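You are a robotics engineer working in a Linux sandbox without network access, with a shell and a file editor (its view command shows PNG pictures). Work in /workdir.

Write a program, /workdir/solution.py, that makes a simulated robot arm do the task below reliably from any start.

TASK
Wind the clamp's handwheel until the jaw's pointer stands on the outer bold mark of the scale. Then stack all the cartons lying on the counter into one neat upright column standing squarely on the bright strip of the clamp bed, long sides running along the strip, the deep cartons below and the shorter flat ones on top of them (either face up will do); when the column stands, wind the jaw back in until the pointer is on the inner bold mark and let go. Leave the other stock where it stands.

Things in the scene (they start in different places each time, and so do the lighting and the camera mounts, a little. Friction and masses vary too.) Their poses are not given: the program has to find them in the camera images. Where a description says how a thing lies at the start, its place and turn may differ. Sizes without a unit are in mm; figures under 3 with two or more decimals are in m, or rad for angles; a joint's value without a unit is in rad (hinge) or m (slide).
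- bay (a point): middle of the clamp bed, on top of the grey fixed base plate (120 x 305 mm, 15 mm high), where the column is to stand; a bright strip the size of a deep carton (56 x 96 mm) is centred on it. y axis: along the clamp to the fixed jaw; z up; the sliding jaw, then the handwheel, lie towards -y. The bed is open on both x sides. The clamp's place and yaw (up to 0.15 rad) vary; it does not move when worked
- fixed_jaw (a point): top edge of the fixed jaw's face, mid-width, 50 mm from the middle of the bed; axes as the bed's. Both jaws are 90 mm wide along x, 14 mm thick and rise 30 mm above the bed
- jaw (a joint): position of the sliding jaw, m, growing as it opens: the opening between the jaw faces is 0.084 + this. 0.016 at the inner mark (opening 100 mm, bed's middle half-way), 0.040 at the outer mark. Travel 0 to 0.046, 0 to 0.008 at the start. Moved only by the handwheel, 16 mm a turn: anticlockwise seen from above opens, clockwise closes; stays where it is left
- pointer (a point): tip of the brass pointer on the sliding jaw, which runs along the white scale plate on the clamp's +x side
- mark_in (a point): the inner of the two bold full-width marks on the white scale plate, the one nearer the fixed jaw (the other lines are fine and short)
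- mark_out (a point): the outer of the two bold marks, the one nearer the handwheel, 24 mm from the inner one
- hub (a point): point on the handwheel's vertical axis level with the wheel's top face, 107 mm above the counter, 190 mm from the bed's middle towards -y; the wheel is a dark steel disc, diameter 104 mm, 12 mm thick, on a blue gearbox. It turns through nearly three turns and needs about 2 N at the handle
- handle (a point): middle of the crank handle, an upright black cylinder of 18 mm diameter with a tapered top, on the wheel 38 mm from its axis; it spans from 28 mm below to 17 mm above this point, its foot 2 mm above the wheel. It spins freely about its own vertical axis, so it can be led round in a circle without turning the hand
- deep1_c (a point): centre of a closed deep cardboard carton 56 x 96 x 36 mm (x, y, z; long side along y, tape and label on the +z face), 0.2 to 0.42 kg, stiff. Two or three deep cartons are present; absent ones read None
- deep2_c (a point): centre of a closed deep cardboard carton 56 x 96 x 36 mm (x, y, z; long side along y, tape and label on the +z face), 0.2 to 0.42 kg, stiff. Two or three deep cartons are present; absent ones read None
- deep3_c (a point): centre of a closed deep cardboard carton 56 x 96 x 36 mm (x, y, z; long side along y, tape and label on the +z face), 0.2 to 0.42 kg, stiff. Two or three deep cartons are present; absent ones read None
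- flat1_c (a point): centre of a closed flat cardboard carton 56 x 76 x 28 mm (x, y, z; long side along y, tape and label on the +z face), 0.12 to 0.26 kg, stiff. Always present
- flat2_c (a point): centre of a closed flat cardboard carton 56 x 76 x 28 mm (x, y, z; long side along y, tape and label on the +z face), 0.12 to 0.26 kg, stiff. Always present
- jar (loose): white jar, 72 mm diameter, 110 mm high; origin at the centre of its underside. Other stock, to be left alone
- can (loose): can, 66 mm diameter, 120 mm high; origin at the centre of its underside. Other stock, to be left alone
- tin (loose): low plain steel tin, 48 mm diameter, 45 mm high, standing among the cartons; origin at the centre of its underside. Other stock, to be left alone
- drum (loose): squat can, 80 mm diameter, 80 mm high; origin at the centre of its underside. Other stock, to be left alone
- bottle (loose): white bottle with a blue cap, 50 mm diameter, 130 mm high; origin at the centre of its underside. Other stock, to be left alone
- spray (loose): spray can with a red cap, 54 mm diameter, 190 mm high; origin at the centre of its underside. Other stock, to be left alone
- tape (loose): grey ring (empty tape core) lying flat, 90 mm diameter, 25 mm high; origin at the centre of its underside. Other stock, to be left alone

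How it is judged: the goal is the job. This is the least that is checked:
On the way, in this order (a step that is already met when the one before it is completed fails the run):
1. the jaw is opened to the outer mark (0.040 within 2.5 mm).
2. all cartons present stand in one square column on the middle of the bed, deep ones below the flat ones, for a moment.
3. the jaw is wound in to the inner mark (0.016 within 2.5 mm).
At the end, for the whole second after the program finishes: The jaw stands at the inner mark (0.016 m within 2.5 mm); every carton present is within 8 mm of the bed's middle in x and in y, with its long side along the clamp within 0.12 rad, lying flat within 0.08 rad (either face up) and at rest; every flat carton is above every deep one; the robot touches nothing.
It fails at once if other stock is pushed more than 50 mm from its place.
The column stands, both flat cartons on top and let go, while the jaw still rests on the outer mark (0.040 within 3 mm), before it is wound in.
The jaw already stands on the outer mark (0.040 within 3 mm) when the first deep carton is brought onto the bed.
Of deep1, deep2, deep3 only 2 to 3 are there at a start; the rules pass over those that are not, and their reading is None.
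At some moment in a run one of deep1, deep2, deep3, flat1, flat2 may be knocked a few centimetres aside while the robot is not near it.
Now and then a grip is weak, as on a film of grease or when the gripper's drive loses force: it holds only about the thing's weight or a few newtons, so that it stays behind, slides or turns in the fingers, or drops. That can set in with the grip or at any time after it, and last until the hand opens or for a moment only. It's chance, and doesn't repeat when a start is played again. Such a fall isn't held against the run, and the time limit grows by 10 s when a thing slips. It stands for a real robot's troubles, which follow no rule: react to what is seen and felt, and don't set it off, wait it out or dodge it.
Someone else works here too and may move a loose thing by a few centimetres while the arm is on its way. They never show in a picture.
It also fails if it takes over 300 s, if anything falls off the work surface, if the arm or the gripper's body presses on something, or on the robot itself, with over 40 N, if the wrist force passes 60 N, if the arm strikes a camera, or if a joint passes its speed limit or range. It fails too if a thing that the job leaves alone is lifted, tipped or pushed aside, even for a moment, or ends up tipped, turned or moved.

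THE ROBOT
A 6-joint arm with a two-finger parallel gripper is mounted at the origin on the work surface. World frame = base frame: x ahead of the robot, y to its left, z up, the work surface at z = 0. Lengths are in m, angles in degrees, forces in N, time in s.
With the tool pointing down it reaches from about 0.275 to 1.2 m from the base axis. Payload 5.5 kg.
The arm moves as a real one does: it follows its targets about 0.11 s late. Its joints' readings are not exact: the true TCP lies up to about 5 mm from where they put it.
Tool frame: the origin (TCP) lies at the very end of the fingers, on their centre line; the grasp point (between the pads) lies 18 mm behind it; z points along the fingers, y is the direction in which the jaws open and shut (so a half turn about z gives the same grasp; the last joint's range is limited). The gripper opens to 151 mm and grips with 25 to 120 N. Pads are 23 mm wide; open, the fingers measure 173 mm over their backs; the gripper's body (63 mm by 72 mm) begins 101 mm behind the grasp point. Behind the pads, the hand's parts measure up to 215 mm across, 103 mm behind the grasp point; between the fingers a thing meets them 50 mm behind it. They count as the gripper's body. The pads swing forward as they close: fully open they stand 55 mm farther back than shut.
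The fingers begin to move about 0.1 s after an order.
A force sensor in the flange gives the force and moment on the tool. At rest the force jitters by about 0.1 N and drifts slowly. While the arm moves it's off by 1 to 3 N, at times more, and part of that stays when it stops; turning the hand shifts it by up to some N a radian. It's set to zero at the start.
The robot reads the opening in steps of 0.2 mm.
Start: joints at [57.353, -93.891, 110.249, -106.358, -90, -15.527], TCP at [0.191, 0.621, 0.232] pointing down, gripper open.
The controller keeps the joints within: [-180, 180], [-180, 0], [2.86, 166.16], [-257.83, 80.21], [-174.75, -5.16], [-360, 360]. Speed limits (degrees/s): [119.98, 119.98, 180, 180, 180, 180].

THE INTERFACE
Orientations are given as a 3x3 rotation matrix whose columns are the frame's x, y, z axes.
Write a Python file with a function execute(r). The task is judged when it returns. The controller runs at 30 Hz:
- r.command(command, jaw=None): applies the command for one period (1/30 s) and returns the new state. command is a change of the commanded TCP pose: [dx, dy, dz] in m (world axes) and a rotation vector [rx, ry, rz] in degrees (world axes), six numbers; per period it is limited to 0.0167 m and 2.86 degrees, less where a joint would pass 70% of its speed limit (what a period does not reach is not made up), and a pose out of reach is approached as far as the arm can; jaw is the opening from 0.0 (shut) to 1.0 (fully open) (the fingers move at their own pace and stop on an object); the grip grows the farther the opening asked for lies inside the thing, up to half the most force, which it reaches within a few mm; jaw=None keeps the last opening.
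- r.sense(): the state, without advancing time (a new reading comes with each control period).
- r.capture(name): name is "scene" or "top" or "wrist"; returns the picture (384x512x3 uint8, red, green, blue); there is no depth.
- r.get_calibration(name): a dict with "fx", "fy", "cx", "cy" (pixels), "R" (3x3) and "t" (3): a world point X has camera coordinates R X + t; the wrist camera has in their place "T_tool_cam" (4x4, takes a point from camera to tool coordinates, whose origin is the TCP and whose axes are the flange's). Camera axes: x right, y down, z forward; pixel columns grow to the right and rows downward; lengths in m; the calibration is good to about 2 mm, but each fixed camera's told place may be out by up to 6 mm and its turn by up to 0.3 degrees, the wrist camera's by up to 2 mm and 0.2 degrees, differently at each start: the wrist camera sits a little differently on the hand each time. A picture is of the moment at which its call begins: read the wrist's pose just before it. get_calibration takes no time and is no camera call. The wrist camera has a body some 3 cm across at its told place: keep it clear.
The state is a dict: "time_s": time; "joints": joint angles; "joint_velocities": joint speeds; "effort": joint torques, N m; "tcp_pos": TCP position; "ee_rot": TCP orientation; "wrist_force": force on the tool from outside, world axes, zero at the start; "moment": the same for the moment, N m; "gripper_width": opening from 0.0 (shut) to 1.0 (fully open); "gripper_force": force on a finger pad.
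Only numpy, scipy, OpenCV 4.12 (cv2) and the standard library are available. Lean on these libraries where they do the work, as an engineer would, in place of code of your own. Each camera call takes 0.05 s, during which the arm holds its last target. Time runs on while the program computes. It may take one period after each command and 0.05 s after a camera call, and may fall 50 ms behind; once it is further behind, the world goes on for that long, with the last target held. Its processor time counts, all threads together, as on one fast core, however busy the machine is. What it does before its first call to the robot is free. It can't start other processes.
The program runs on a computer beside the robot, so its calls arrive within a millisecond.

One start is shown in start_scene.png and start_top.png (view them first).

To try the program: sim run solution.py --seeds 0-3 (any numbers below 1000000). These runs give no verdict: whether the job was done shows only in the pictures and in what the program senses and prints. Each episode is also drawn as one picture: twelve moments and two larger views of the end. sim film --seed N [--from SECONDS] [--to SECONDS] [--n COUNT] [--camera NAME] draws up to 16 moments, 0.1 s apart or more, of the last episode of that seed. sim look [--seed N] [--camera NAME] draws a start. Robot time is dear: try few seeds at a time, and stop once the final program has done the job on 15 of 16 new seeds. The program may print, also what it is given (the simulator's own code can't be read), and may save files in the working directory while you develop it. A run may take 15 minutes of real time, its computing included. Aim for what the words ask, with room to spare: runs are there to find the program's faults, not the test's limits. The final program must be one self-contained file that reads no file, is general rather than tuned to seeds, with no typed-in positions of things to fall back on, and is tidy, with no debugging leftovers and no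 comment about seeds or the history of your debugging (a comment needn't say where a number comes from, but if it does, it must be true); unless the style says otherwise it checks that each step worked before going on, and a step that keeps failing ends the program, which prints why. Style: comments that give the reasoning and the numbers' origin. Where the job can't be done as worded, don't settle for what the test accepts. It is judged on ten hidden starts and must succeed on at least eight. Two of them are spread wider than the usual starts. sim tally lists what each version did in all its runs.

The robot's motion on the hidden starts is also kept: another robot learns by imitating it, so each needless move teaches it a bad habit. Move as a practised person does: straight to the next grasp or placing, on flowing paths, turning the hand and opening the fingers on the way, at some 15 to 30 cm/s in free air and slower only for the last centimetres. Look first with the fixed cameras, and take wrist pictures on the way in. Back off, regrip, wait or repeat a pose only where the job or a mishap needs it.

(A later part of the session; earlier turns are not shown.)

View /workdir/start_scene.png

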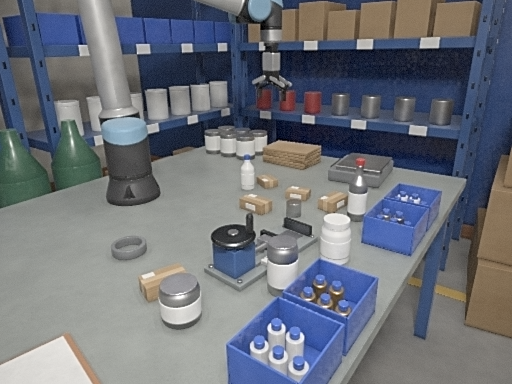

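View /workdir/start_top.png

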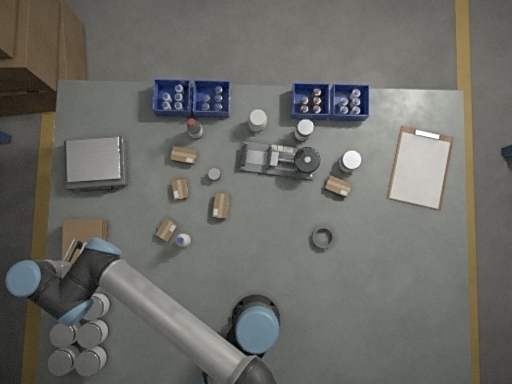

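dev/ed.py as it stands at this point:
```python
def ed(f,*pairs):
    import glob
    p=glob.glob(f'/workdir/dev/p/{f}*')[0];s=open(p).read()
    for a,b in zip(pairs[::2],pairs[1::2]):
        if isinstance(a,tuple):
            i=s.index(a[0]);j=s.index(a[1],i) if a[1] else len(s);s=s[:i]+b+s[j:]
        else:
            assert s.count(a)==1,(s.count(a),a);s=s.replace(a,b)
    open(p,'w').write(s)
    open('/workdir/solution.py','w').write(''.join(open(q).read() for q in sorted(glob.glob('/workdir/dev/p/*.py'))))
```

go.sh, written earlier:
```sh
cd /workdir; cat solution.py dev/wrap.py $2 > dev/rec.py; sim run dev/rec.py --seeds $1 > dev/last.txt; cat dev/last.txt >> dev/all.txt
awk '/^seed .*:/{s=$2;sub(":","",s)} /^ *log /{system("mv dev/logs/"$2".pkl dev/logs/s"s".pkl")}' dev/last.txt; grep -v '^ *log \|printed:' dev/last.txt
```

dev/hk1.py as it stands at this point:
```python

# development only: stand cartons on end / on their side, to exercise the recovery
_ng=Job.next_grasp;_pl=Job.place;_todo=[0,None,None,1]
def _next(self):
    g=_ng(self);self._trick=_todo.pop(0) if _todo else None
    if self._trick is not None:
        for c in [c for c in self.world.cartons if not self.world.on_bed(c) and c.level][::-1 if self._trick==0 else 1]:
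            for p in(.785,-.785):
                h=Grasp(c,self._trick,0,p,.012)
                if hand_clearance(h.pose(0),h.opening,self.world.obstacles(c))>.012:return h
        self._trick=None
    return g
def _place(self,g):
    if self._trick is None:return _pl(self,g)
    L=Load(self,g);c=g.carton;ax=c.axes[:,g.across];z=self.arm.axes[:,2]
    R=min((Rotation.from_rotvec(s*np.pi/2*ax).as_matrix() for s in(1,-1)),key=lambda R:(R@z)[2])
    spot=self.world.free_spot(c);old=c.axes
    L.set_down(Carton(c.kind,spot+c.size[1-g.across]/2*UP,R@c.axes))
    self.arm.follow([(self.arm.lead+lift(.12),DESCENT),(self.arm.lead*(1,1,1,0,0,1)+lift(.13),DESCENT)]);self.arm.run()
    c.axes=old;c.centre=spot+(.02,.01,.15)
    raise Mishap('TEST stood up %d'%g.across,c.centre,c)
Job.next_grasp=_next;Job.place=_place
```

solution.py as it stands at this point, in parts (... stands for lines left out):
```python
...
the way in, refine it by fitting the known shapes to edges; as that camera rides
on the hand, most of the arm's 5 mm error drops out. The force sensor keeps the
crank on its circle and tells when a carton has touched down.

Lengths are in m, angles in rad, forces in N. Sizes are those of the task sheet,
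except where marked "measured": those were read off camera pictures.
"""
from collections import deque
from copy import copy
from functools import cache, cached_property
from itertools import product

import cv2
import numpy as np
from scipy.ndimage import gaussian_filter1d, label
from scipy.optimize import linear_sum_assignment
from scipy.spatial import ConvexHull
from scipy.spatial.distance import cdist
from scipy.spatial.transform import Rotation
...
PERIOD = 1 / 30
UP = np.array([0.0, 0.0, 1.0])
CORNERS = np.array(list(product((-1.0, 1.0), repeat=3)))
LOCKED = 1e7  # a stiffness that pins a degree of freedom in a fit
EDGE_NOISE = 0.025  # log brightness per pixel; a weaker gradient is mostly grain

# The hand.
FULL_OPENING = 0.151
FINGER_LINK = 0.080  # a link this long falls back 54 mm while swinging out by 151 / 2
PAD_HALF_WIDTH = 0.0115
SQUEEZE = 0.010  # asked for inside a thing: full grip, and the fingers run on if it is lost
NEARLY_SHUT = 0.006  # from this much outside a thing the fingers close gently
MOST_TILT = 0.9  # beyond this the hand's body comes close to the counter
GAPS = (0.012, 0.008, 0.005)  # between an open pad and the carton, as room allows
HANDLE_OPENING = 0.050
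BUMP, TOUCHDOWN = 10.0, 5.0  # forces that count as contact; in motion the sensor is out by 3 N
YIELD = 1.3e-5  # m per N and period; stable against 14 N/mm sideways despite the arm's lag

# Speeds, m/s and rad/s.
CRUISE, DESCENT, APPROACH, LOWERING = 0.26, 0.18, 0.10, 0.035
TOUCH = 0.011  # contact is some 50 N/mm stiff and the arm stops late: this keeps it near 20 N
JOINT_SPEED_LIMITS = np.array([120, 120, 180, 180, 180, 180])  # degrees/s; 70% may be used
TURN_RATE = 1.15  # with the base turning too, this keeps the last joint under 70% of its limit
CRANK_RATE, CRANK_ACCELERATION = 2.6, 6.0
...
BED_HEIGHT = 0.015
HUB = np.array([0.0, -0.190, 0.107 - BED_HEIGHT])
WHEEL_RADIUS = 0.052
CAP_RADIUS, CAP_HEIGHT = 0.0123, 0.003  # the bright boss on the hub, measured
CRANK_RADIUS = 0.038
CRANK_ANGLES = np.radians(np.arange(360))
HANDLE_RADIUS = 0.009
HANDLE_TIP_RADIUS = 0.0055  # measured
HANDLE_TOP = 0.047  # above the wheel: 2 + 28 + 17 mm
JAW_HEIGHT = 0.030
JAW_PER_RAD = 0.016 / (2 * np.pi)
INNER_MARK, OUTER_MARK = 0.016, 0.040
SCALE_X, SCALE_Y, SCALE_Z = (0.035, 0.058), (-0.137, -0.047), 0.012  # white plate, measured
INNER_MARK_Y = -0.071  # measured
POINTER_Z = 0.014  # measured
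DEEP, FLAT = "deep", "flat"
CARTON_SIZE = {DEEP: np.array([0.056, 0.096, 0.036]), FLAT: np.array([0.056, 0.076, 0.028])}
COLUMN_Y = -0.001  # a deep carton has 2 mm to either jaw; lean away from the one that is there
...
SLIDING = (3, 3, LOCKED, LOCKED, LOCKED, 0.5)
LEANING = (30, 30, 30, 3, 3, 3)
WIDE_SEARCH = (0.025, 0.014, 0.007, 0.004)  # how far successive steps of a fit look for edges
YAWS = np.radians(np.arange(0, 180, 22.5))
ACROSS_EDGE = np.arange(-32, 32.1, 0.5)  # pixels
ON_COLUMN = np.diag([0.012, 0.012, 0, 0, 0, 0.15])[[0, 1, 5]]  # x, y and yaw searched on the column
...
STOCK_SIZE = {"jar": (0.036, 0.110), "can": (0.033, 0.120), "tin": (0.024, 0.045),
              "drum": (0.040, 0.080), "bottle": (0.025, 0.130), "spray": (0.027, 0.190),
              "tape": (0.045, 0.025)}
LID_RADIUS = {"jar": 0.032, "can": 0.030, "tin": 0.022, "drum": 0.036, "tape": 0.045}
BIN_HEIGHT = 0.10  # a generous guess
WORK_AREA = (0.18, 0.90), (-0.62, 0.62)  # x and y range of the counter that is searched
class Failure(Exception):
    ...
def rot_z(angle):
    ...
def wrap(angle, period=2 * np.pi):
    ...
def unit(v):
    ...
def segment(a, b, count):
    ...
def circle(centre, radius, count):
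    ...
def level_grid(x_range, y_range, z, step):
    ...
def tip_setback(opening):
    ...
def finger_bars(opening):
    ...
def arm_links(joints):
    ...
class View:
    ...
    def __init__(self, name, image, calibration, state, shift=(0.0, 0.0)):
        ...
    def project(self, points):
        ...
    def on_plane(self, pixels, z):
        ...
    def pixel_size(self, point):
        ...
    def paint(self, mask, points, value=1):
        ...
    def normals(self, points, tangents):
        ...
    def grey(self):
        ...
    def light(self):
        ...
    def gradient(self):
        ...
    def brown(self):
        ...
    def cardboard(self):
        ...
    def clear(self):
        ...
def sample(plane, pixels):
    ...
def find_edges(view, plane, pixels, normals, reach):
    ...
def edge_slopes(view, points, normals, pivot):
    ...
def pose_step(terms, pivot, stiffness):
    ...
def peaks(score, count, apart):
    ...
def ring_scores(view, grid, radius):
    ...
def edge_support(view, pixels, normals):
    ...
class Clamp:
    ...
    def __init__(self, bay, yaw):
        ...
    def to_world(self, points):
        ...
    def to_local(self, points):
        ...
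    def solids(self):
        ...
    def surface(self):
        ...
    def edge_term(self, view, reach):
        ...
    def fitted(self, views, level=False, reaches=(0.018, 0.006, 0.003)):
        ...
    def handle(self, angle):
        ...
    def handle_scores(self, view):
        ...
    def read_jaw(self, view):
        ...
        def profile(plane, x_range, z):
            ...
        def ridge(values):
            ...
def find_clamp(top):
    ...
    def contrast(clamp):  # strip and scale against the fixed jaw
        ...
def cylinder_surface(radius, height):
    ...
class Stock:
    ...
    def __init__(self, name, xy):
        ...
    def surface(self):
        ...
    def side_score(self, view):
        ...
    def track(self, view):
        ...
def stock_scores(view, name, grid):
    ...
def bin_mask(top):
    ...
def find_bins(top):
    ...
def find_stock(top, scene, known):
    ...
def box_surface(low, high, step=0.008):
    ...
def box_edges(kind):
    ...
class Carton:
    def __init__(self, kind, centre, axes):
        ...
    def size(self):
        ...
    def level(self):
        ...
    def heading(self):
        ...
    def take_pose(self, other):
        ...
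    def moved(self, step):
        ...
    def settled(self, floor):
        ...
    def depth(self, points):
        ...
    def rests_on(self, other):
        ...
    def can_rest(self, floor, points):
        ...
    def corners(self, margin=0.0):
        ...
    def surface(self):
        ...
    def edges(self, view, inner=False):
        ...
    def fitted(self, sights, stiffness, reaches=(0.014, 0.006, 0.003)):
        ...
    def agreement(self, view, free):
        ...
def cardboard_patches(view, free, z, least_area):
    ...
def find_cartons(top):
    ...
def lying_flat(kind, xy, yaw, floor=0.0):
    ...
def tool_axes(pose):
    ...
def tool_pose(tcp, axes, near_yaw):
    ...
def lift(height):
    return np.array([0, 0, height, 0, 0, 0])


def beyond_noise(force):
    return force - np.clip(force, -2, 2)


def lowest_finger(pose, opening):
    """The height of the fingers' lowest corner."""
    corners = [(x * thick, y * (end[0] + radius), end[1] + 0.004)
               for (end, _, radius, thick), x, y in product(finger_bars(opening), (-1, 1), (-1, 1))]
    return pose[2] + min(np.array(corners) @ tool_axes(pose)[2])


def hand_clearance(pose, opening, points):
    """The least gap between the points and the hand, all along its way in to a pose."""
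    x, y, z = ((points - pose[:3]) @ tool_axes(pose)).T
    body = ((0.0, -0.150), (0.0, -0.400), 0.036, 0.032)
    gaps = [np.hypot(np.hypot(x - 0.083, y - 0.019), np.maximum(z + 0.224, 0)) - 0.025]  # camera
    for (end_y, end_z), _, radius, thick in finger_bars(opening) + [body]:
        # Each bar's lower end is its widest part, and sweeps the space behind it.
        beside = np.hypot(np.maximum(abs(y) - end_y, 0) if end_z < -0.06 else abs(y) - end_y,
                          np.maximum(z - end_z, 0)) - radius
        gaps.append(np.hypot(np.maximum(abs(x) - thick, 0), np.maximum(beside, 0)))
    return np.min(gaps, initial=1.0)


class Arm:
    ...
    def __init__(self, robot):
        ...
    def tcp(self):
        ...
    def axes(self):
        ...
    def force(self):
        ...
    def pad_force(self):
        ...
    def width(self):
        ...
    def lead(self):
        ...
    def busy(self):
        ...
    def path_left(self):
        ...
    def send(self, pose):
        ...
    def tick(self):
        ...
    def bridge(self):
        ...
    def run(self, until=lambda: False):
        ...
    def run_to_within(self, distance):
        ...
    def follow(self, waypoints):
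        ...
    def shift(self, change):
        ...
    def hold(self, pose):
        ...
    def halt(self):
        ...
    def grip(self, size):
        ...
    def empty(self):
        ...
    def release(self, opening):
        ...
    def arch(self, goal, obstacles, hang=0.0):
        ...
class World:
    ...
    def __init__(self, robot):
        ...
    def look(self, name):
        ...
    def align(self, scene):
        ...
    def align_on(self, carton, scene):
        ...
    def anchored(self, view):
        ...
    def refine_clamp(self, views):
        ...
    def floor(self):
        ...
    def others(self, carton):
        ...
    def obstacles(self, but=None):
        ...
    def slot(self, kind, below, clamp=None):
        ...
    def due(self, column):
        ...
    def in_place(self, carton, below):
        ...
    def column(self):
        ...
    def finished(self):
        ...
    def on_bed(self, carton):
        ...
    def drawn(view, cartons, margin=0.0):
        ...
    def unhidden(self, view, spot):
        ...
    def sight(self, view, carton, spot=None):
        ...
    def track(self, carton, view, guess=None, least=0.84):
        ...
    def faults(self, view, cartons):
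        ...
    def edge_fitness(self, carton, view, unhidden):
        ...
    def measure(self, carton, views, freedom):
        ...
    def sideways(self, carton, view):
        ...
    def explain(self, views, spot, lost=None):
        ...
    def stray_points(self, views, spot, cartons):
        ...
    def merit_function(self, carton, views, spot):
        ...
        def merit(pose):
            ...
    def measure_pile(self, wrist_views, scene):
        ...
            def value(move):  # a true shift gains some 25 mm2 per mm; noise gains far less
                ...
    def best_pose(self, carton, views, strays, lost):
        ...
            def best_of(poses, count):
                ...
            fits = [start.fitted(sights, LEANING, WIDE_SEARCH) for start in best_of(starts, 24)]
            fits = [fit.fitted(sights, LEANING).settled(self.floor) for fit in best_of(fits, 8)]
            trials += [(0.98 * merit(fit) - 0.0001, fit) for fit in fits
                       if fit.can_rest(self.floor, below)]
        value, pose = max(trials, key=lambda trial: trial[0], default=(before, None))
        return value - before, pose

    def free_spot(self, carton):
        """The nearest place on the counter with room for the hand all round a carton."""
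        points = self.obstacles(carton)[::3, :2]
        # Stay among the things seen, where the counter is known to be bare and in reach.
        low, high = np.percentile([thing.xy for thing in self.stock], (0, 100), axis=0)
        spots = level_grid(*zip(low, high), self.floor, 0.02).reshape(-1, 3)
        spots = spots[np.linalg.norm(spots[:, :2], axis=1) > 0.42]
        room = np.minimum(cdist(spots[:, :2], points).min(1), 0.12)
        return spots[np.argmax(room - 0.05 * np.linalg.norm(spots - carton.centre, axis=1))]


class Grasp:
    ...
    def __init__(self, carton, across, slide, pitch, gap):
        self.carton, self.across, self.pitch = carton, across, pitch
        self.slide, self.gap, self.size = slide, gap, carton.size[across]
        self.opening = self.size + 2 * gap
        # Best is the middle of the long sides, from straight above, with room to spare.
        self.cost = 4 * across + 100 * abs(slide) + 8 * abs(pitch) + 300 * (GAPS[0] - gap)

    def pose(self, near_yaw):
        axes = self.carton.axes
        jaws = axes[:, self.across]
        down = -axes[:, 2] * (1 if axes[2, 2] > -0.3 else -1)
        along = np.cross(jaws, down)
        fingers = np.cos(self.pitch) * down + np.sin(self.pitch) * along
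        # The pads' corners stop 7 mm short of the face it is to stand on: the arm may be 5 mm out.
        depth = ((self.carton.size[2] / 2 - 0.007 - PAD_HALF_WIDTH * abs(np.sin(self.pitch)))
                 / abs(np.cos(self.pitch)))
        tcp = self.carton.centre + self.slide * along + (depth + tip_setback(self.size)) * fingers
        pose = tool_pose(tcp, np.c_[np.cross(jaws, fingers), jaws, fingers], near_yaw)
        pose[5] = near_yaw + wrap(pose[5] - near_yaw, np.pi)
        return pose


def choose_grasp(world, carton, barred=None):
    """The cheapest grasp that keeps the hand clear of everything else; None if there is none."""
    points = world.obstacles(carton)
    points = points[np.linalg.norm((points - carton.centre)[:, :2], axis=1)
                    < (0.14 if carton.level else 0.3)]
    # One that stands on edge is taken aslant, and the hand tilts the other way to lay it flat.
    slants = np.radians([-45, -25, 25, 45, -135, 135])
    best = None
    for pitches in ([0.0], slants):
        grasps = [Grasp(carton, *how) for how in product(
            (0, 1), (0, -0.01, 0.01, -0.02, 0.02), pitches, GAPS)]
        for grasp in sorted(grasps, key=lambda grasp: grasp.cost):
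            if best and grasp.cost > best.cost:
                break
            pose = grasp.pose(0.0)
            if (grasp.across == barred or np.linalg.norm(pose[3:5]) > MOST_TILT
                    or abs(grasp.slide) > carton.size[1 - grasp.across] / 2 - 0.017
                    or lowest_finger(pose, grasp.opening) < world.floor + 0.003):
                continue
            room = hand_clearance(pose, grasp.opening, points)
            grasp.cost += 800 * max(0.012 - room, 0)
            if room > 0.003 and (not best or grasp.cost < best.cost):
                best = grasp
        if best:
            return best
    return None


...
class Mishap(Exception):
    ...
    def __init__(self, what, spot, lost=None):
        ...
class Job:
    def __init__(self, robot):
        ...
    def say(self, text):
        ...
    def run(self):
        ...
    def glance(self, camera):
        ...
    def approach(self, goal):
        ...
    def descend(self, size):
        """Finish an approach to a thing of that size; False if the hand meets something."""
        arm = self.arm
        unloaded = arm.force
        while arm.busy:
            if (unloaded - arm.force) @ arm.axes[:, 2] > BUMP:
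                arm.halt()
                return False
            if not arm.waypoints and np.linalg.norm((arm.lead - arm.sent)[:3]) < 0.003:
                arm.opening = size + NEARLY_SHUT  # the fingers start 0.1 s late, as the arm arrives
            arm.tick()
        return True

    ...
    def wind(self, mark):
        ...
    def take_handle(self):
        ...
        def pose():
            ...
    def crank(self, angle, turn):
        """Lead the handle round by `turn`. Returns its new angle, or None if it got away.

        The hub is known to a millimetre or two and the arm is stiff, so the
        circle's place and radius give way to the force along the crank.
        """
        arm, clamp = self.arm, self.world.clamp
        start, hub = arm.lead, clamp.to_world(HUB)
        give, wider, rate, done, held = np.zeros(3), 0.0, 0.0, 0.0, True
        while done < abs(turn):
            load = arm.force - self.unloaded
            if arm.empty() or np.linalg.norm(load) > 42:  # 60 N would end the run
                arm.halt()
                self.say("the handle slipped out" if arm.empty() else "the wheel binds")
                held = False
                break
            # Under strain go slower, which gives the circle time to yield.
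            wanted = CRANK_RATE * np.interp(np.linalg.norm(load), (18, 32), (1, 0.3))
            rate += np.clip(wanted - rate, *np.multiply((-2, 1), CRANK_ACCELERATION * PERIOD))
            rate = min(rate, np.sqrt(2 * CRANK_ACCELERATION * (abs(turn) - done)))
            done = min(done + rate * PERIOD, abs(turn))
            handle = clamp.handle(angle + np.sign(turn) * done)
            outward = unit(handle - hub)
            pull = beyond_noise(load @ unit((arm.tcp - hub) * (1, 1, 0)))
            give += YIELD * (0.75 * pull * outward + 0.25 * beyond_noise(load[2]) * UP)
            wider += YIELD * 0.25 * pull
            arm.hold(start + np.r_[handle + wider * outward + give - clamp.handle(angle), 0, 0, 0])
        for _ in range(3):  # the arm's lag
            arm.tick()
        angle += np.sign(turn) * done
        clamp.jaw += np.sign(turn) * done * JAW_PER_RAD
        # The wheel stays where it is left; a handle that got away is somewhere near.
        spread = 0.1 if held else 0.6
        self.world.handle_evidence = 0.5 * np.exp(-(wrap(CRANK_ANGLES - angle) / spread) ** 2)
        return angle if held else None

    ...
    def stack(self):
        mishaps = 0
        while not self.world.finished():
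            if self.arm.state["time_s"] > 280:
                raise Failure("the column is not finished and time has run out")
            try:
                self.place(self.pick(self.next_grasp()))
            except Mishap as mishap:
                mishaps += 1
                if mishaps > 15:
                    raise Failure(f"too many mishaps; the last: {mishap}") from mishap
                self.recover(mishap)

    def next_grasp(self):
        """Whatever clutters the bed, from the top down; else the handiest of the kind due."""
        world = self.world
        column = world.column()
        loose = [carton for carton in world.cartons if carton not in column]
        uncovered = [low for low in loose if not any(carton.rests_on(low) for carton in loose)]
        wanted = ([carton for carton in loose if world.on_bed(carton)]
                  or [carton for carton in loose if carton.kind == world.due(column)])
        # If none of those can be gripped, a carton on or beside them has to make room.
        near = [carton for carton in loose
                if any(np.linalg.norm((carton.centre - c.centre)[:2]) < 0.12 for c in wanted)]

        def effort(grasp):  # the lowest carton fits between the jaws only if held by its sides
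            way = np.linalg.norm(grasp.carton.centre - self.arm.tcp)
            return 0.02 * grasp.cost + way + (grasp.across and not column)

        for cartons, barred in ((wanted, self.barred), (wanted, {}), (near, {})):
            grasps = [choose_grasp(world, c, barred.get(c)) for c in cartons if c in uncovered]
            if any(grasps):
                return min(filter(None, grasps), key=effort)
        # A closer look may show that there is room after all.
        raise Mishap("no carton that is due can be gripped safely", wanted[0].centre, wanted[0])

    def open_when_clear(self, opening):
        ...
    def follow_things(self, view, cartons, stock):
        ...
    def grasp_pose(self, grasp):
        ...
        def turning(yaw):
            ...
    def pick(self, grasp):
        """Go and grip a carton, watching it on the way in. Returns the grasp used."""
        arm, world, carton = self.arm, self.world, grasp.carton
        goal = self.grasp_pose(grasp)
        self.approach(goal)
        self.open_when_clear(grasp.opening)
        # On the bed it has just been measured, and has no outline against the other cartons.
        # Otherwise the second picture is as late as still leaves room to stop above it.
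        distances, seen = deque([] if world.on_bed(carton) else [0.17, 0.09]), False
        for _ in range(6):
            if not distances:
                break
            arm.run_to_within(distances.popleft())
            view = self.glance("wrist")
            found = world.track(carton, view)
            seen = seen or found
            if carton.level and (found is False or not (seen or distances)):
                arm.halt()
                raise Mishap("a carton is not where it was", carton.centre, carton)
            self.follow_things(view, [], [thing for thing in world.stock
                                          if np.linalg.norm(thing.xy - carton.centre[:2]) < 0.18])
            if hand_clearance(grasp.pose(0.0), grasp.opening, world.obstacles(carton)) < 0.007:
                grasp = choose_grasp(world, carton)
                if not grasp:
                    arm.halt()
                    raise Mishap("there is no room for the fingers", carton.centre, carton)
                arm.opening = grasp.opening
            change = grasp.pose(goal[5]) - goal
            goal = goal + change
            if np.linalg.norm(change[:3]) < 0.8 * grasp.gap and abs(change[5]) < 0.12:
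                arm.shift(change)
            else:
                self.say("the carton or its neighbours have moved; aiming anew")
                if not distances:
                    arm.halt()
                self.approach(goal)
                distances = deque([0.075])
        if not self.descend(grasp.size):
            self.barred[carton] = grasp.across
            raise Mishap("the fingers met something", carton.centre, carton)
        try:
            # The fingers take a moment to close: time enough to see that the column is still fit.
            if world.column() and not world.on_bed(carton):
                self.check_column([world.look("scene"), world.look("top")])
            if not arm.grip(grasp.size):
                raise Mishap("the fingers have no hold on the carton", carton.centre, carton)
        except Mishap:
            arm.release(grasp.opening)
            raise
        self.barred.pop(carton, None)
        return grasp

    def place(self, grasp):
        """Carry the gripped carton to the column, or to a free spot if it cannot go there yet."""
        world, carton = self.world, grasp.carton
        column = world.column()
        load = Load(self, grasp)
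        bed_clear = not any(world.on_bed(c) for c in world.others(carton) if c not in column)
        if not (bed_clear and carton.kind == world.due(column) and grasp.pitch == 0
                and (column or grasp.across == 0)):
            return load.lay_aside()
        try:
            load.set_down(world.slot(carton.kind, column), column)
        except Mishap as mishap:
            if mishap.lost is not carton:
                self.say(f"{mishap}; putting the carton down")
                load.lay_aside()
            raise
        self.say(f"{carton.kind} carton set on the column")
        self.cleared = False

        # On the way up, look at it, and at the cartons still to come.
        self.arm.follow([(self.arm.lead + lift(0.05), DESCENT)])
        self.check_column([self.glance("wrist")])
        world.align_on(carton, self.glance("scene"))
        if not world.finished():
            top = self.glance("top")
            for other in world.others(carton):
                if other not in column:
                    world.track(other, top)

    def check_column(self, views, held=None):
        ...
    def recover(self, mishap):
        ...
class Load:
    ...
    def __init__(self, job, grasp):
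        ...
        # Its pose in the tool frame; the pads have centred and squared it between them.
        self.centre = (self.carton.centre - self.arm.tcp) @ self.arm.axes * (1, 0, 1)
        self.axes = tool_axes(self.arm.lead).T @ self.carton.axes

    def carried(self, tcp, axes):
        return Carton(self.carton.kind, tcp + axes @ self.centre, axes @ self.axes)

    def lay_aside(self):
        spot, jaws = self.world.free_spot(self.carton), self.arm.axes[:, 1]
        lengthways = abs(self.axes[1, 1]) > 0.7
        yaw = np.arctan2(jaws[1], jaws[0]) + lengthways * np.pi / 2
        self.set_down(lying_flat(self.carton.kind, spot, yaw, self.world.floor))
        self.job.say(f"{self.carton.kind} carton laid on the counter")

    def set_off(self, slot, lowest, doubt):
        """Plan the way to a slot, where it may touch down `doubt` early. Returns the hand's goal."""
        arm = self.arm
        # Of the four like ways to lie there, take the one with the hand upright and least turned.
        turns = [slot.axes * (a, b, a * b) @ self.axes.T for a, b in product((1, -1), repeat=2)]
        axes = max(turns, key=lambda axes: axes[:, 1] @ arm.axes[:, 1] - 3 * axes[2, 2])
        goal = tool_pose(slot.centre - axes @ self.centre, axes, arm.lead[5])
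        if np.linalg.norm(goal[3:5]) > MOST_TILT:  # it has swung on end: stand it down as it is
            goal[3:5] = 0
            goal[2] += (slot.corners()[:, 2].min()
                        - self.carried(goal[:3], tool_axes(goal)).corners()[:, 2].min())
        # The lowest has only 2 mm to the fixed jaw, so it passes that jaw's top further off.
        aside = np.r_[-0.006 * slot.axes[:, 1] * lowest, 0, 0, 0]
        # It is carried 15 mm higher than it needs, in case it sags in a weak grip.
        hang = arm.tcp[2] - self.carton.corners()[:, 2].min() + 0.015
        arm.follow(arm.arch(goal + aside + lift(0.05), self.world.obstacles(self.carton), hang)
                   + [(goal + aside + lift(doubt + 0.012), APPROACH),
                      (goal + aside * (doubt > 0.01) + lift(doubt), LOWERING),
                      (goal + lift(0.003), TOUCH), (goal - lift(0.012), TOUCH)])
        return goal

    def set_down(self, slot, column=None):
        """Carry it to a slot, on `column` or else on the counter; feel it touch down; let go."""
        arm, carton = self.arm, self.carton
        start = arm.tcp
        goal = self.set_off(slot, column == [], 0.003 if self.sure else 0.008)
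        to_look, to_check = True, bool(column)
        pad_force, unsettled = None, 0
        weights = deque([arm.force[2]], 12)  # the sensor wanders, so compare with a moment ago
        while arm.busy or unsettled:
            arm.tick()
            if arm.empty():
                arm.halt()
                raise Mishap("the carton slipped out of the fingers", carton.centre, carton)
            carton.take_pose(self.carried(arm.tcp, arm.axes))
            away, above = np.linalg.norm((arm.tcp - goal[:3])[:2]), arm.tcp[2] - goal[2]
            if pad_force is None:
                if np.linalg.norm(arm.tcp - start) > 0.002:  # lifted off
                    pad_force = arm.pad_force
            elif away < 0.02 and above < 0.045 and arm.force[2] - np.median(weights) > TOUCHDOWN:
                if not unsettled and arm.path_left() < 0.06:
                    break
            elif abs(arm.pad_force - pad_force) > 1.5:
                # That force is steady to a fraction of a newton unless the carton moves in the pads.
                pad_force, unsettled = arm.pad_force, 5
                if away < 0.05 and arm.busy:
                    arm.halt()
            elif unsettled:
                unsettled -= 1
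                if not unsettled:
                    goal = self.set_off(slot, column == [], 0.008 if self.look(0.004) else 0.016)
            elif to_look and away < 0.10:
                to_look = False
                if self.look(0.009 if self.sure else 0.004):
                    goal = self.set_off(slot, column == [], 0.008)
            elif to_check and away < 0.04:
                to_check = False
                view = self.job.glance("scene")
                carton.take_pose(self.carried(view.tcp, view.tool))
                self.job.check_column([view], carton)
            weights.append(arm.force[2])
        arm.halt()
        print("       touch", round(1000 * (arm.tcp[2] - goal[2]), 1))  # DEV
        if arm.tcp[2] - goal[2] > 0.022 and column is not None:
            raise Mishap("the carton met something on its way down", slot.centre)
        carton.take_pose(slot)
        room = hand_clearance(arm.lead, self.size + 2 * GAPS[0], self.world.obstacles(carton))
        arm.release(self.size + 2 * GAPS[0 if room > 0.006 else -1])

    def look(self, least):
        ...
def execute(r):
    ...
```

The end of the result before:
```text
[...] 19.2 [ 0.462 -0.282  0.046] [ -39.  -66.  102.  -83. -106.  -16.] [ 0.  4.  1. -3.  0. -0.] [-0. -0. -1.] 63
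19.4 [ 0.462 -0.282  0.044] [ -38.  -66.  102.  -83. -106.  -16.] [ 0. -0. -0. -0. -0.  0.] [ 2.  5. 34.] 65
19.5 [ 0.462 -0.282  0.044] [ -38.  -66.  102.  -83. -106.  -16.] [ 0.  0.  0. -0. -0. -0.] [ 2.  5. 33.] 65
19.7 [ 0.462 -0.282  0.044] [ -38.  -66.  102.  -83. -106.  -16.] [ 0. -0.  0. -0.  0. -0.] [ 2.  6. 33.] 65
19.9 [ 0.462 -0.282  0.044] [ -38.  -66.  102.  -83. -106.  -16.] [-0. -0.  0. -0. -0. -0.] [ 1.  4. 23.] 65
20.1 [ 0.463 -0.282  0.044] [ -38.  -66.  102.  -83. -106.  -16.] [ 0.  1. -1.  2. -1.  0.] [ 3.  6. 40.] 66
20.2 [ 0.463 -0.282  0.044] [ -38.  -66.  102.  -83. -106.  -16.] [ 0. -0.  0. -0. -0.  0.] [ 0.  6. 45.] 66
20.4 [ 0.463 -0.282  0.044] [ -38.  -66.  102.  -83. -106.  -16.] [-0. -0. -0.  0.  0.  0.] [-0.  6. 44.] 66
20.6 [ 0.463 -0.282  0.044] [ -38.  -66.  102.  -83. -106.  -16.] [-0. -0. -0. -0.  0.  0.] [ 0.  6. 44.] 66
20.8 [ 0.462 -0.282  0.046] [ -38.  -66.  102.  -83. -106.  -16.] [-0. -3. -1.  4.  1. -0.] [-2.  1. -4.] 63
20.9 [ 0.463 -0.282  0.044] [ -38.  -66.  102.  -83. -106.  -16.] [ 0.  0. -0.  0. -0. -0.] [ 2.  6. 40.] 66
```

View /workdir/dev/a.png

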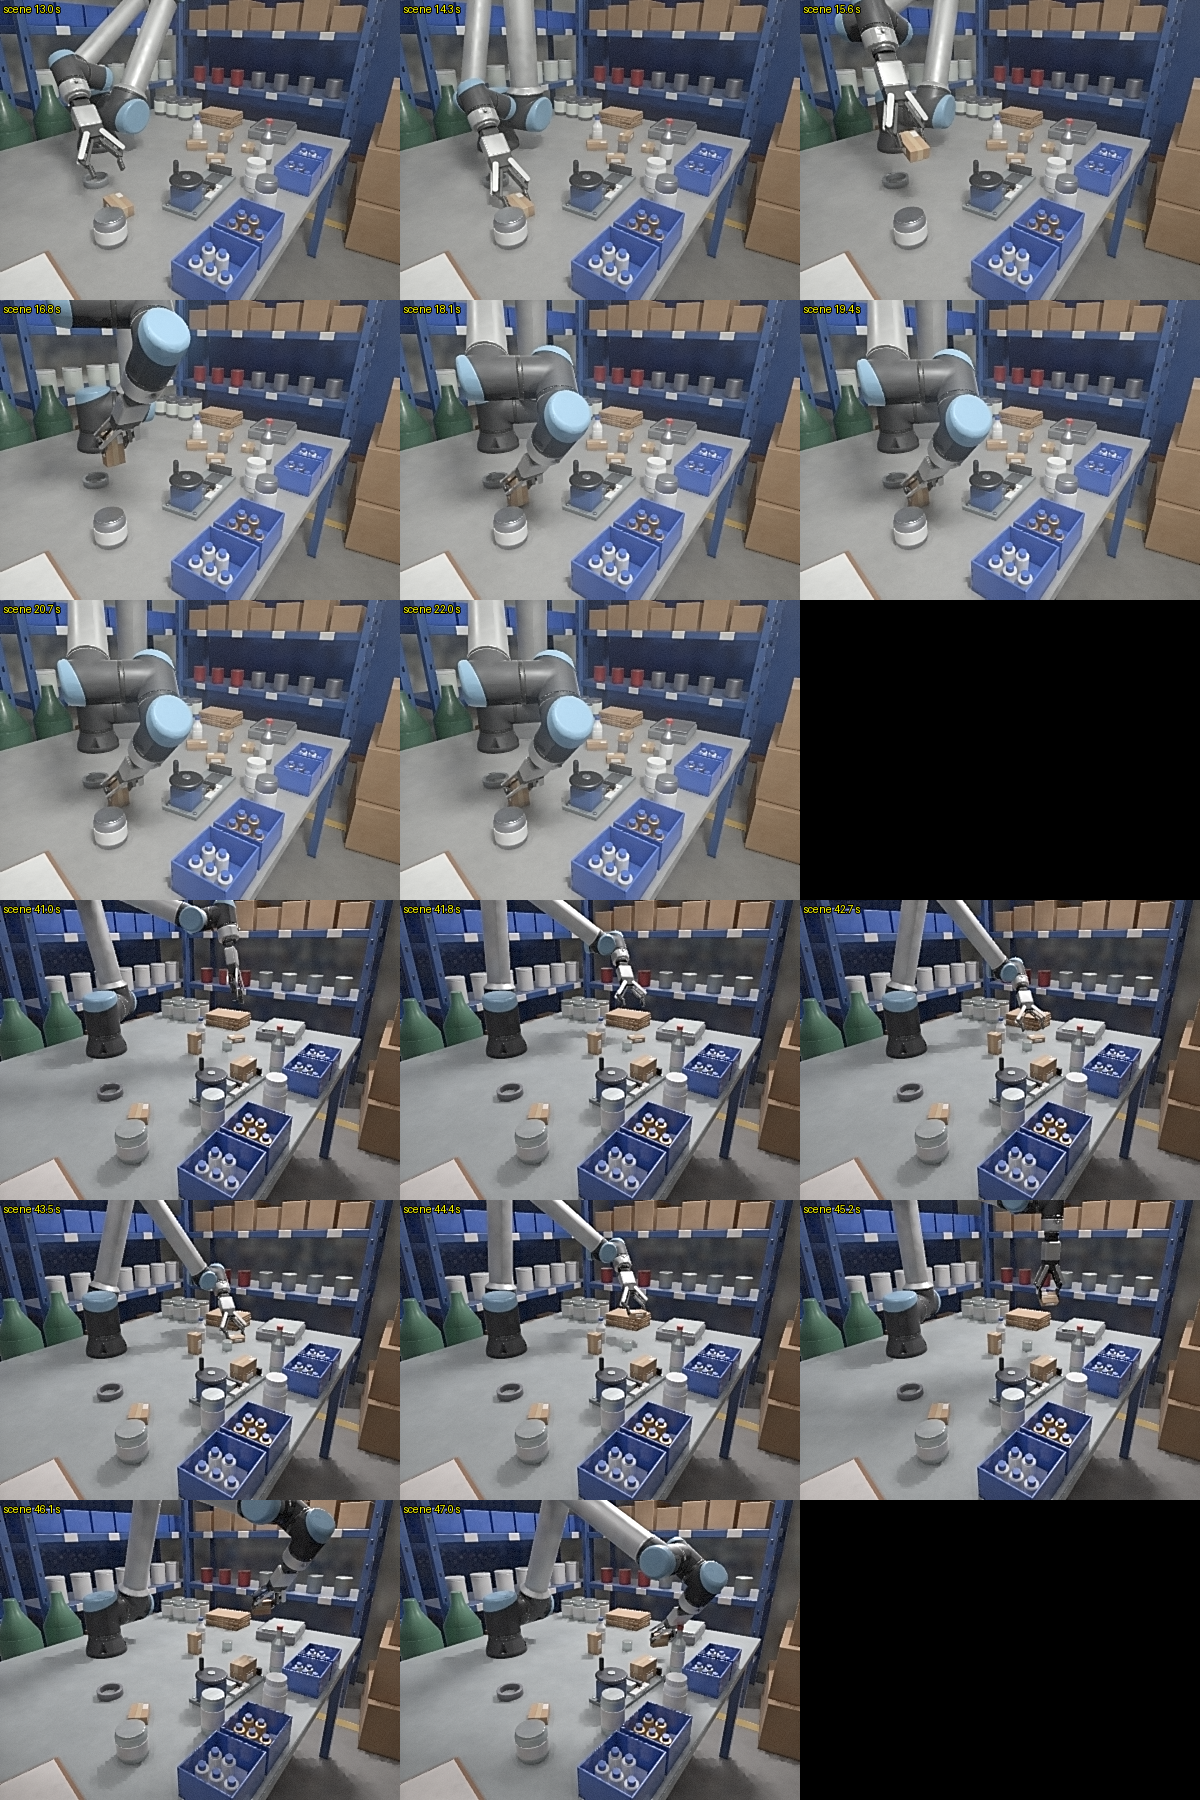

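```bash
cd /workdir/dev; python3 - <<'E'
from ed import ed
ed('50',"    body = ((0.0, -0.150), (0.0, -0.400), 0.036, 0.032)\n",'''    # Behind the fingers come the gripper's body, its mount and the wrist.
    body = [((0.0, -behind), None, radius, radius)
            for behind, radius in ((0.15, 0.036), (0.26, 0.05), (0.37, 0.075))]
''',"+ [body]:","+ body:",
"def lowest_finger",'''def in_reach(pose):
    """A hand that leans back towards the base must not fold the elbow to its limit."""
    wrist = pose[:3] - 0.41 * tool_axes(pose)[:, 2]
    return np.linalg.norm(wrist[:2]) > min(0.40, np.linalg.norm(pose[:2]) - 0.02)


def lowest_finger''')
ed('60',"or abs(grasp.slide)","or not in_reach(pose)\n                    or abs(grasp.slide)",
'''    points = points[np.linalg.norm((points - carton.centre)[:, :2], axis=1)
                    < (0.14 if carton.level else 0.3)]
''','''    distances = np.linalg.norm((points - carton.centre)[:, :2], axis=1)
''',"            room = hand_clearance(pose, grasp.opening, points)\n","            near = distances < 0.15 + 0.4 * np.linalg.norm(pose[3:5])\n            room = hand_clearance(pose, grasp.opening, points[near])\n",
"def free_spot(self","def free_spots(self","The nearest place on the counter with room for the hand all round a carton.","Places on the counter to put a carton down, the roomy and near ones first.",
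"spots[np.argmax(room - 0.05 * np.linalg.norm(spots - carton.centre, axis=1))]","spots[np.argsort(0.05 * np.linalg.norm(spots - carton.centre, axis=1) - room)[:25]]")
ed('70',("    def lay_aside","        # The lowest has only"),'''    def lay_aside(self):
        """Lay it flat on the counter, where the hand has room and turns least."""
        world, jaws = self.world, self.arm.axes[:, 1]
        lengthways = abs(self.axes[1, 1]) > 0.7
        yaw = np.arctan2(jaws[1], jaws[0]) + lengthways * np.pi / 2
        obstacles = world.obstacles(self.carton)
        for spot, turn in product(world.free_spots(self.carton), (0, -0.7, 0.7, -1.4, 1.4)):
            slot = lying_flat(self.carton.kind, spot, yaw + turn, world.floor)
            goal = self.hand_pose(slot)
            if in_reach(goal) and hand_clearance(goal, self.size + 2 * GAPS[0], obstacles) > 0.02:
                self.set_down(slot)
                return self.job.say(f"{self.carton.kind} carton laid on the counter")
        raise Failure("there is no room on the counter to put a carton down")

    def hand_pose(self, slot):
        """The hand's pose that has the carton in a slot."""
        # Of the four like ways to lie there, take the one with the hand upright and least turned.
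        turns = [slot.axes * (a, b, a * b) @ self.axes.T for a, b in product((1, -1), repeat=2)]
        axes = max(turns, key=lambda axes: axes[:, 1] @ self.arm.axes[:, 1] - 3 * axes[2, 2])
        goal = tool_pose(slot.centre - axes @ self.centre, axes, self.arm.lead[5])
        if np.linalg.norm(goal[3:5]) > MOST_TILT:  # it has swung on end: stand it down as it is
            goal[3:5] = 0
            goal[2] += (slot.corners()[:, 2].min()
                        - self.carried(goal[:3], tool_axes(goal)).corners()[:, 2].min())
        return goal

    def set_off(self, slot, column, doubt):
        """Plan the way to a slot, where it may touch down `doubt` early. Returns the hand's goal."""
        arm, goal = self.arm, self.hand_pose(slot)
        if column is not None and abs(self.axes[2, 2]) < np.cos(0.35):
            raise Mishap("the carton has turned too far in the fingers", slot.centre)
''',"slot.axes[:, 1] * lowest","slot.axes[:, 1] * (column == [])",
("        arm, carton = self.arm, self.carton\n        start","        arm.halt()\n        print"),'''        arm, carton = self.arm, self.carton
        start = arm.tcp
        goal = self.set_off(slot, column, 0.003 if self.sure else 0.008)
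        to_look, to_check = True, bool(column)
        steady_force, unsettled, new_plans = None, 0, 0
        weights = deque([arm.force[2]], 12)  # the sensor wanders, so compare with a moment ago
        while arm.busy or unsettled:
            arm.tick()
            if arm.empty():
                arm.halt()
                raise Mishap("the carton slipped out of the fingers", carton.centre, carton)
            carton.take_pose(self.carried(arm.tcp, arm.axes))
            away, above = np.linalg.norm((arm.tcp - goal[:3])[:2]), arm.tcp[2] - goal[2]
            landing = away < 0.02 and arm.path_left() < 0.06
            push = arm.force[2] - np.median(weights)
            weights.append(arm.force[2])
            if steady_force is None:
                if np.linalg.norm(arm.tcp - start) > 0.002:  # lifted off
                    steady_force = arm.pad_force
            elif landing and push > (TOUCHDOWN if above < 0.012 else BUMP):
                break
            elif abs(arm.pad_force - steady_force) > 1.5:
                # That force is steady to a fraction of a newton unless the carton moves in the pads.
                steady_force = arm.pad_force
                if landing and (above < 0.02 or new_plans > 2):  # nearly down: feel the rest
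                    arm.halt()
                    arm.follow([(goal + lift(min(above, 0.003)), TOUCH), (goal - lift(0.012), TOUCH)])
                elif new_plans <= 2:
                    unsettled = 5
                    if away < 0.05 and arm.busy:
                        arm.halt()
            elif unsettled:
                unsettled -= 1
                if not unsettled:
                    new_plans += 1
                    goal = self.set_off(slot, column, 0.008 if self.look(0.004) else 0.014)
            elif to_look and away < 0.10:
                to_look = False
                if self.look(0.009 if self.sure else 0.004):
                    goal = self.set_off(slot, column, 0.008)
            elif to_check and away < 0.04:
                to_check = False
                view = self.job.glance("scene")
                carton.take_pose(self.carried(view.tcp, view.tool))
                self.job.check_column([view], carton)
''',"                load.lay_aside()\n","                load.lay_aside()\n                if abs(load.axes[2, 2]) < np.cos(MOST_TILT):\n                    raise Mishap(\"it stands on end\", carton.centre, carton) from mishap\n")
s=open('hk1.py').read()
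s=s.replace("if hand_clearance(h.pose(0)","if in_reach(h.pose(0)) and hand_clearance(h.pose(0)")
s=s.replace("""    spot=self.world.free_spot(c);old=c.axes
    L.set_down(Carton(c.kind,spot+c.size[1-g.across]/2*UP,R@c.axes))
""","""    old=c.axes
    for spot,t in product(self.world.free_spots(c),(0,.7,-.7,1.4,-1.4)):
        slot=Carton(c.kind,spot+c.size[1-g.across]/2*UP,rot_z(t)@R@c.axes);p=L.hand_pose(slot)
        if in_reach(p) and hand_clearance(p,g.opening,self.world.obstacles(c))>.03:break
    L.set_down(slot)
""");open('hk1.py','w').write(s)
E
cat > f.sh <<'E'
grep -v 'anchor\|touch -\?0\.\|scene \[\|wrist .*\[\]\|held \[\|drawn' | head -150
E
sh go.sh 13,14 dev/hk1.py | sh f.sh
```

```text
seed 13: ran (106.26 s, 1.01 s of it while the program computed)
  peaks (forces smoothed over 0.04 s; joint_speed as a share of its limit): {'wrist_N': 14.6, 'joint_speed': 0.54}; upsets: ['deep1 was moved 32 mm at 2.4 s', 'deep1 knocked at 53.3 s']
      11.2 s  pointer at 39.8 mm, mark at 40
           touch -3.5
      21.4 s  TEST stood up 0; looking again
           flat [-257.3  343.5   -1. ] [ 0. -0.  1.] -0.555
           flat [-112.7 -396.1   -1. ] [0. 0. 1.] 0.82
           deep [-190.5  -35.2   33. ] [-0.  1.  0.] 0.106
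           deep [-305.7  157.     3. ] [0. 0. 1.] 0.072
           deep [-169.7  113.     3. ] [-0.  0.  1.] -1.231
      31.0 s  deep carton set on the column
      35.3 s  the carton slid 7 mm and turned 0.00 rad in the grip
           touch -3.0
      40.2 s  deep carton laid on the counter
           touch -2.4
      51.4 s  TEST stood up 1; looking again
           flat [-70.6 231.8  13. ] [ 1. -0.  0.] 0.815
           flat [-112.7 -396.1   -1. ] [0. 0. 1.] 0.82
           deep [-191.9  -35.3    3. ] [0. 0. 1.] 0.838
           deep [-305.7  157.     3. ] [0. 0. 1.] 0.072
           deep [ 1.   4.5 18. ] [0. 0. 1.] -0.016
      62.1 s  deep carton set on the column
      67.8 s  deep carton set on the column
      74.3 s  the carton slid 6 mm and turned 0.00 rad in the grip
           touch -2.3
      76.5 s  flat carton set on the column
      81.7 s  the carton slid 5 mm and turned 0.01 rad in the grip
      85.2 s  the carton slid 21 mm and turned 0.26 rad in the grip
           touch -11.5
      89.6 s  flat carton laid on the counter
      90.8 s  the carton or its neighbours have moved; aiming anew
      96.2 s  flat carton set on the column
     103.3 s  pointer at 15.8 mm, mark at 16
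           wrist [ -0.  -1. 150.] [0.4 1.1 0.5 0.8 1.3 1.7 1.7]
     104.7 s  the column stands and the jaw is on the inner mark
seed 14: ran (121.31 s, 4.53 s of it while the program computed)
  peaks (forces smoothed over 0.04 s; joint_speed as a share of its limit): {'wrist_N': 21.43, 'joint_speed': 0.52}; upsets: ['flat1 knocked at 52.5 s']
      11.0 s  pointer at 39.8 mm, mark at 40
      18.1 s  the carton slid 6 mm and turned 0.01 rad in the grip
           touch -1.8
      22.1 s  TEST stood up 0; looking again
           flat [-76.1 175.   -1. ] [0. 0. 1.] -1.009
           flat [  1.9 370.2  -1. ] [-0.  0.  1.] 0.215
           deep [-216.6  263.6    3. ] [-0.  0.  1.] -0.936
           deep [-205.    56.5   33. ] [-0.  1. -0.] 0.779
           deep [-167.3 -312.6    3. ] [ 0. -0.  1.] 1.181
      32.4 s  deep carton set on the column
           touch 1.3
      39.3 s  deep carton laid on the counter
           touch -1.5
      49.9 s  TEST stood up 1; looking again
           flat [ -8.5 177.7  13. ] [-1.  0.  0.] 1.446
           flat [-22.7 364.5  33.9] [-0.62 -0.73  0.29] -0.387
           deep [-216.6  263.6    3. ] [-0.  0.  1.] -0.936
           deep [-201.9   57.4    3. ] [0. 0. 1.] 0.18
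           deep [-0.1 -2.1 18. ] [0. 0. 1.] 0.0
      59.8 s  deep carton set on the column
      67.0 s  deep carton set on the column
      70.8 s  the fingers met something; looking again
      78.5 s  flat carton set on the column
      78.9 s  no carton that is due can be gripped safely; looking again
           flat [ -8.5 177.7  13. ] [-1.  0.  0.] 1.446
           flat [  1.2   0.1 122. ] [0. 0. 1.] -0.003
           deep [ 2.1 -0.2 90. ] [0. 0. 1.] 0.0
           deep [ 1.  -1.1 54. ] [0. 0. 1.] 0.0
           deep [-0.2 -3.1 18. ] [0. 0. 1.] 0.0
      82.9 s  no carton that is due can be gripped safely; looking again
           flat [ -8.5 177.7  13. ] [-1.  0.  0.] 1.446
           flat [  1.5   0.1 122. ] [0. 0. 1.] 0.005
           deep [ 2.3  1.8 90. ] [0. 0. 1.] 0.02
           deep [ 1.1 -0.1 54. ] [0. 0. 1.] 0.0
           deep [ 0.8 -3.2 18. ] [0. 0. 1.] 0.0
      86.2 s  no carton that is due can be gripped safely; looking again
           flat [ -8.5 177.7  13. ] [-1.  0.  0.] 1.446
           flat [  1.3   0.1 122. ] [0. 0. 1.] -0.001
           deep [ 2.3  1.8 90. ] [0. 0. 1.] 0.02
           deep [ 1.1 -0.1 54. ] [0. 0. 1.] 0.0
           deep [ 0.9 -2.2 18. ] [0. 0. 1.] 0.0
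      89.5 s  no carton that is due can be gripped safely; looking again
           flat [ -8.5 177.7  13. ] [-1.  0.  0.] 1.446
           flat [  1.5   0.1 122. ] [0. 0. 1.] 0.007
           deep [ 2.3  1.8 90. ] [0. 0. 1.] 0.02
           deep [ 1.1 -0.1 54. ] [0. 0. 1.] 0.02
           deep [ 0.9 -2.2 18. ] [0. 0. 1.] 0.0
      92.8 s  no carton that is due can be gripped safely; looking again
           flat [ -8.5 177.7  13. ] [-1.  0.  0.] 1.446
           flat [  1.3   0.1 122. ] [0. 0. 1.] -0.0
           deep [ 2.3  1.8 90. ] [0. 0. 1.] 0.02
           deep [ 2.1 -0.2 54. ] [0. 0. 1.] 0.02
           deep [ 0.9 -2.2 18. ] [0. 0. 1.] 0.0
      96.1 s  no carton that is due can be gripped safely; looking again
           flat [ -8.5 177.7  13. ] [-1.  0.  0.] 1.446
           flat [  1.4   0.  122. ] [0. 0. 1.] 0.005
           deep [ 2.3  1.8 90. ] [0. 0. 1.] 0.02
           deep [ 2.1 -0.2 54. ] [0. 0. 1.] 0.02
           deep [ 0.9 -2.2 18. ] [0. 0. 1.] 0.0
      99.3 s  no carton that is due can be gripped safely; looking again
           flat [ -8.5 177.7  13. ] [-1.  0.  0.] 1.446
           flat [  1.2   0.1 122. ] [0. 0. 1.] -0.001
           deep [ 2.3  1.8 90. ] [0. 0. 1.] 0.02
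           deep [ 2.1 -0.2 54. ] [0. 0. 1.] 0.02
           deep [ 0.9 -2.2 18. ] [0. 0. 1.] 0.0
     102.6 s  no carton that is due can be gripped safely; looking again
           flat [ -8.5 177.7  13. ] [-1.  0.  0.] 1.446
           flat [  1.5   0.1 122. ] [0. 0. 1.] 0.007
           deep [ 2.3  1.8 90. ] [0. 0. 1.] 0.02
           deep [ 2.1 -0.2 54. ] [0. 0. 1.] 0.02
           deep [ 0.9 -2.2 18. ] [0. 0. 1.] 0.0
     105.9 s  no carton that is due can be gripped safely; looking again
           flat [ -8.5 177.7  13. ] [-1.  0.  0.] 1.446
           flat [  1.2   0.1 122. ] [0. 0. 1.] -0.0
           deep [ 2.3  1.8 90. ] [0. 0. 1.] 0.02
           deep [ 2.1 -0.2 54. ] [0. 0. 1.] 0.02
           deep [ 0.9 -2.2 18. ] [0. 0. 1.] 0.0
     109.3 s  no carton that is due can be gripped safely; looking again
           flat [ -8.5 177.7  13. ] [-1.  0.  0.] 1.446
           flat [  1.4   0.  122. ] [0. 0. 1.] 0.005
           deep [ 2.3  1.8 90. ] [0. 0. 1.] 0.02
           deep [ 2.1 -0.2 54. ] [0. 0. 1.] 0.02
           deep [ 0.9 -2.2 18. ] [0. 0. 1.] 0.0
     112.8 s  no carton that is due can be gripped safely; looking again
           flat [ -8.5 177.7  13. ] [-1.  0.  0.] 1.446
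           flat [  1.2   0.1 122. ] [0. 0. 1.] -0.001
           deep [ 2.3  1.8 90. ] [0. 0. 1.] 0.02
           deep [ 2.1 -0.2 54. ] [0. 0. 1.] 0.02
           deep [ 0.9 -2.2 18. ] [0. 0. 1.] 0.0
     116.2 s  no carton that is due can be gripped safely; looking again
           flat [ -8.5 177.7  13. ] [-1.  0.  0.] 1.446
           flat [  1.4   0.1 122. ] [0. 0. 1.] 0.006
           deep [ 2.3  1.8 90. ] [0. 0. 1.] 0.02
           deep [ 2.1 -0.2 54. ] [0. 0. 1.] 0.02
           deep [ 0.9 -2.2 18. ] [0. 0. 1.] 0.0
    Stopped: too many mishaps; the last: no carton that is due can be gripped safely
2 run
```

```bash
cd /workdir/dev; python3 - <<'E'
from ed import ed
ed('60',("        depth = ((self.carton","        tcp ="),'''        sin, cos = abs(np.sin(self.pitch)), abs(np.cos(self.pitch))
        depth = (self.carton.size[2] / 2 - 0.007 - PAD_HALF_WIDTH * sin) / cos if cos > 0.5 else 0.005
''',"[-45, -25, 25, 45, -135, 135]","[-25, 25, -45, 45, -135, 135, -70, 70, -110, 110, -90, 90]",
"8 * abs(pitch)","12 * abs(np.sin(pitch))")
ed('70',("        if np.linalg.norm(goal[3:5]) > MOST_TILT","            goal[2] +="),'''        if np.linalg.norm(goal[3:5]) > MOST_TILT:  # set it on an edge; let go, it tips over flat
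            goal[3:5] = MOST_TILT * unit(goal[3:5])
''',('                if abs(load.axes[2, 2])',"            raise\n        self.say(f\"{carton.kind} carton set"),"",
"                return self.job.say(f\"{self.carton.kind} carton laid on the counter\")\n",'''                if abs(self.axes[2, 2]) < np.cos(MOST_TILT):
                    raise Mishap("the carton was let tip over", slot.centre, self.carton)
                return self.job.say(f"{self.carton.kind} carton laid on the counter")
''',"            found = world.track(carton, view)\n","            found = world.track(carton, view, least=0.84 if carton.level else 0.72)\n",
"if carton.level and (found is False or not (seen or distances)):","if found is False or (carton.level and not (seen or distances)):",
("        mishaps = 0\n","    def next_grasp"),'''        mishaps = Counter()  # since the last carton was set down
        while not self.world.finished():
            if self.arm.state["time_s"] > 280:
                raise Failure("the column is not finished and time has run out")
            try:
                self.place(self.pick(self.next_grasp()))
                mishaps.clear()
            except Mishap as mishap:
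                mishaps[str(mishap)] += 1
                if mishaps[str(mishap)] > 5:
                    raise Failure(f"again and again, {mishap}") from mishap
                self.recover(mishap)

''')
ed('10',"import deque","import Counter, deque","MOST_TILT = 0.9","MOST_TILT = 0.87")
E
cat > hk2.py <<'E'

# development only: open the fingers unasked, to exercise the recovery
_J=[];_init=Job.__init__;_S=dict(n=0,left=0,cr=0,drops={1:.035,2:.13,3:.05})
def _i(self,r):_init(self,r);_J.append(self)
Job.__init__=_i
def HOOK(q,c,jaw):
    j=_J[-1];f=_sys._getframe();names=[]
    while f:names.append(f.f_code.co_name);f=f.f_back
    if 'crank' in names:
        _S['cr']+=1
        if _S['cr']==75:_S['left']=14;print('TEST handle')
    if 'set_down' in names and 'lay_aside' not in names:
        n=len(j.world.column())
        if np.linalg.norm((j.arm.tcp-j.world.clamp.bay)[:2])<_S['drops'].get(n,0):
            del _S['drops'][n];_S['left']=5;print('TEST drop',n)
    if _S['left']:_S['left']-=1;jaw=jaw+(.6 if 'crank' in names else .14)
    return c,jaw
E
sh go.sh 15,16,18 dev/hk2.py | sh f.sh
```

```text
seed 15: ran (5.47 s, 0.23 s of it while the program computed)
  peaks (forces smoothed over 0.04 s; joint_speed as a share of its limit): {'wrist_N': 4.05, 'joint_speed': 0.32}
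    Stopped: the wrist camera cannot make out the clamp and its pointer
seed 16: ran (60.18 s, 0.33 s of it while the program computed)
  peaks (forces smoothed over 0.04 s; joint_speed as a share of its limit): {'wrist_N': 18.93, 'joint_speed': 0.47}; upsets: ['deep1 was moved 20 mm at 24.1 s']
    TEST handle
       9.0 s  the handle slipped out
      16.0 s  pointer at 40.0 mm, mark at 40
    TEST drop 1
           touch 5.7
      23.2 s  deep carton set on the column
    TEST drop 2
           touch 5.5
      28.3 s  deep carton set on the column
      30.7 s  the carton or its neighbours have moved; aiming anew
    TEST drop 3
           touch 5.8
      35.9 s  deep carton set on the column
      42.2 s  flat carton set on the column
      47.8 s  the carton slid 5 mm and turned 0.01 rad in the grip
           touch -1.0
      49.9 s  flat carton set on the column
      57.3 s  pointer at 16.2 mm, mark at 16
           wrist [ -0.  -1. 150.] [1.2 0.5 1.4 0.1 0.5 0.3 1. ]
      58.7 s  the column stands and the jaw is on the inner mark
seed 18: ran (65.22 s, 0.23 s of it while the program computed)
  peaks (forces smoothed over 0.04 s; joint_speed as a share of its limit): {'wrist_N': 18.79, 'joint_speed': 0.51}; upsets: ['deep3 knocked at 8.6 s', 'deep1 was moved 35 mm at 18.7 s']
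    TEST handle
       8.7 s  the handle slipped out
      11.6 s  missed the handle
      17.2 s  pointer at 39.8 mm, mark at 40
      19.1 s  the carton or its neighbours have moved; aiming anew
    TEST drop 1
           touch 5.8
      24.7 s  deep carton set on the column
      26.4 s  the carton or its neighbours have moved; aiming anew
    TEST drop 2
           touch 6.0
      32.9 s  deep carton set on the column
      37.6 s  the carton slid 6 mm and turned 0.00 rad in the grip
    TEST drop 3
           touch 7.4
      40.5 s  deep carton set on the column
      48.0 s  flat carton set on the column
      55.0 s  flat carton set on the column
      62.4 s  pointer at 16.0 mm, mark at 16
           wrist [  0.  -1. 150.] [1.  2.7 0.5 1.4 3.  2.4 1.7]
      63.7 s  the column stands and the jaw is on the inner mark
3 run
```

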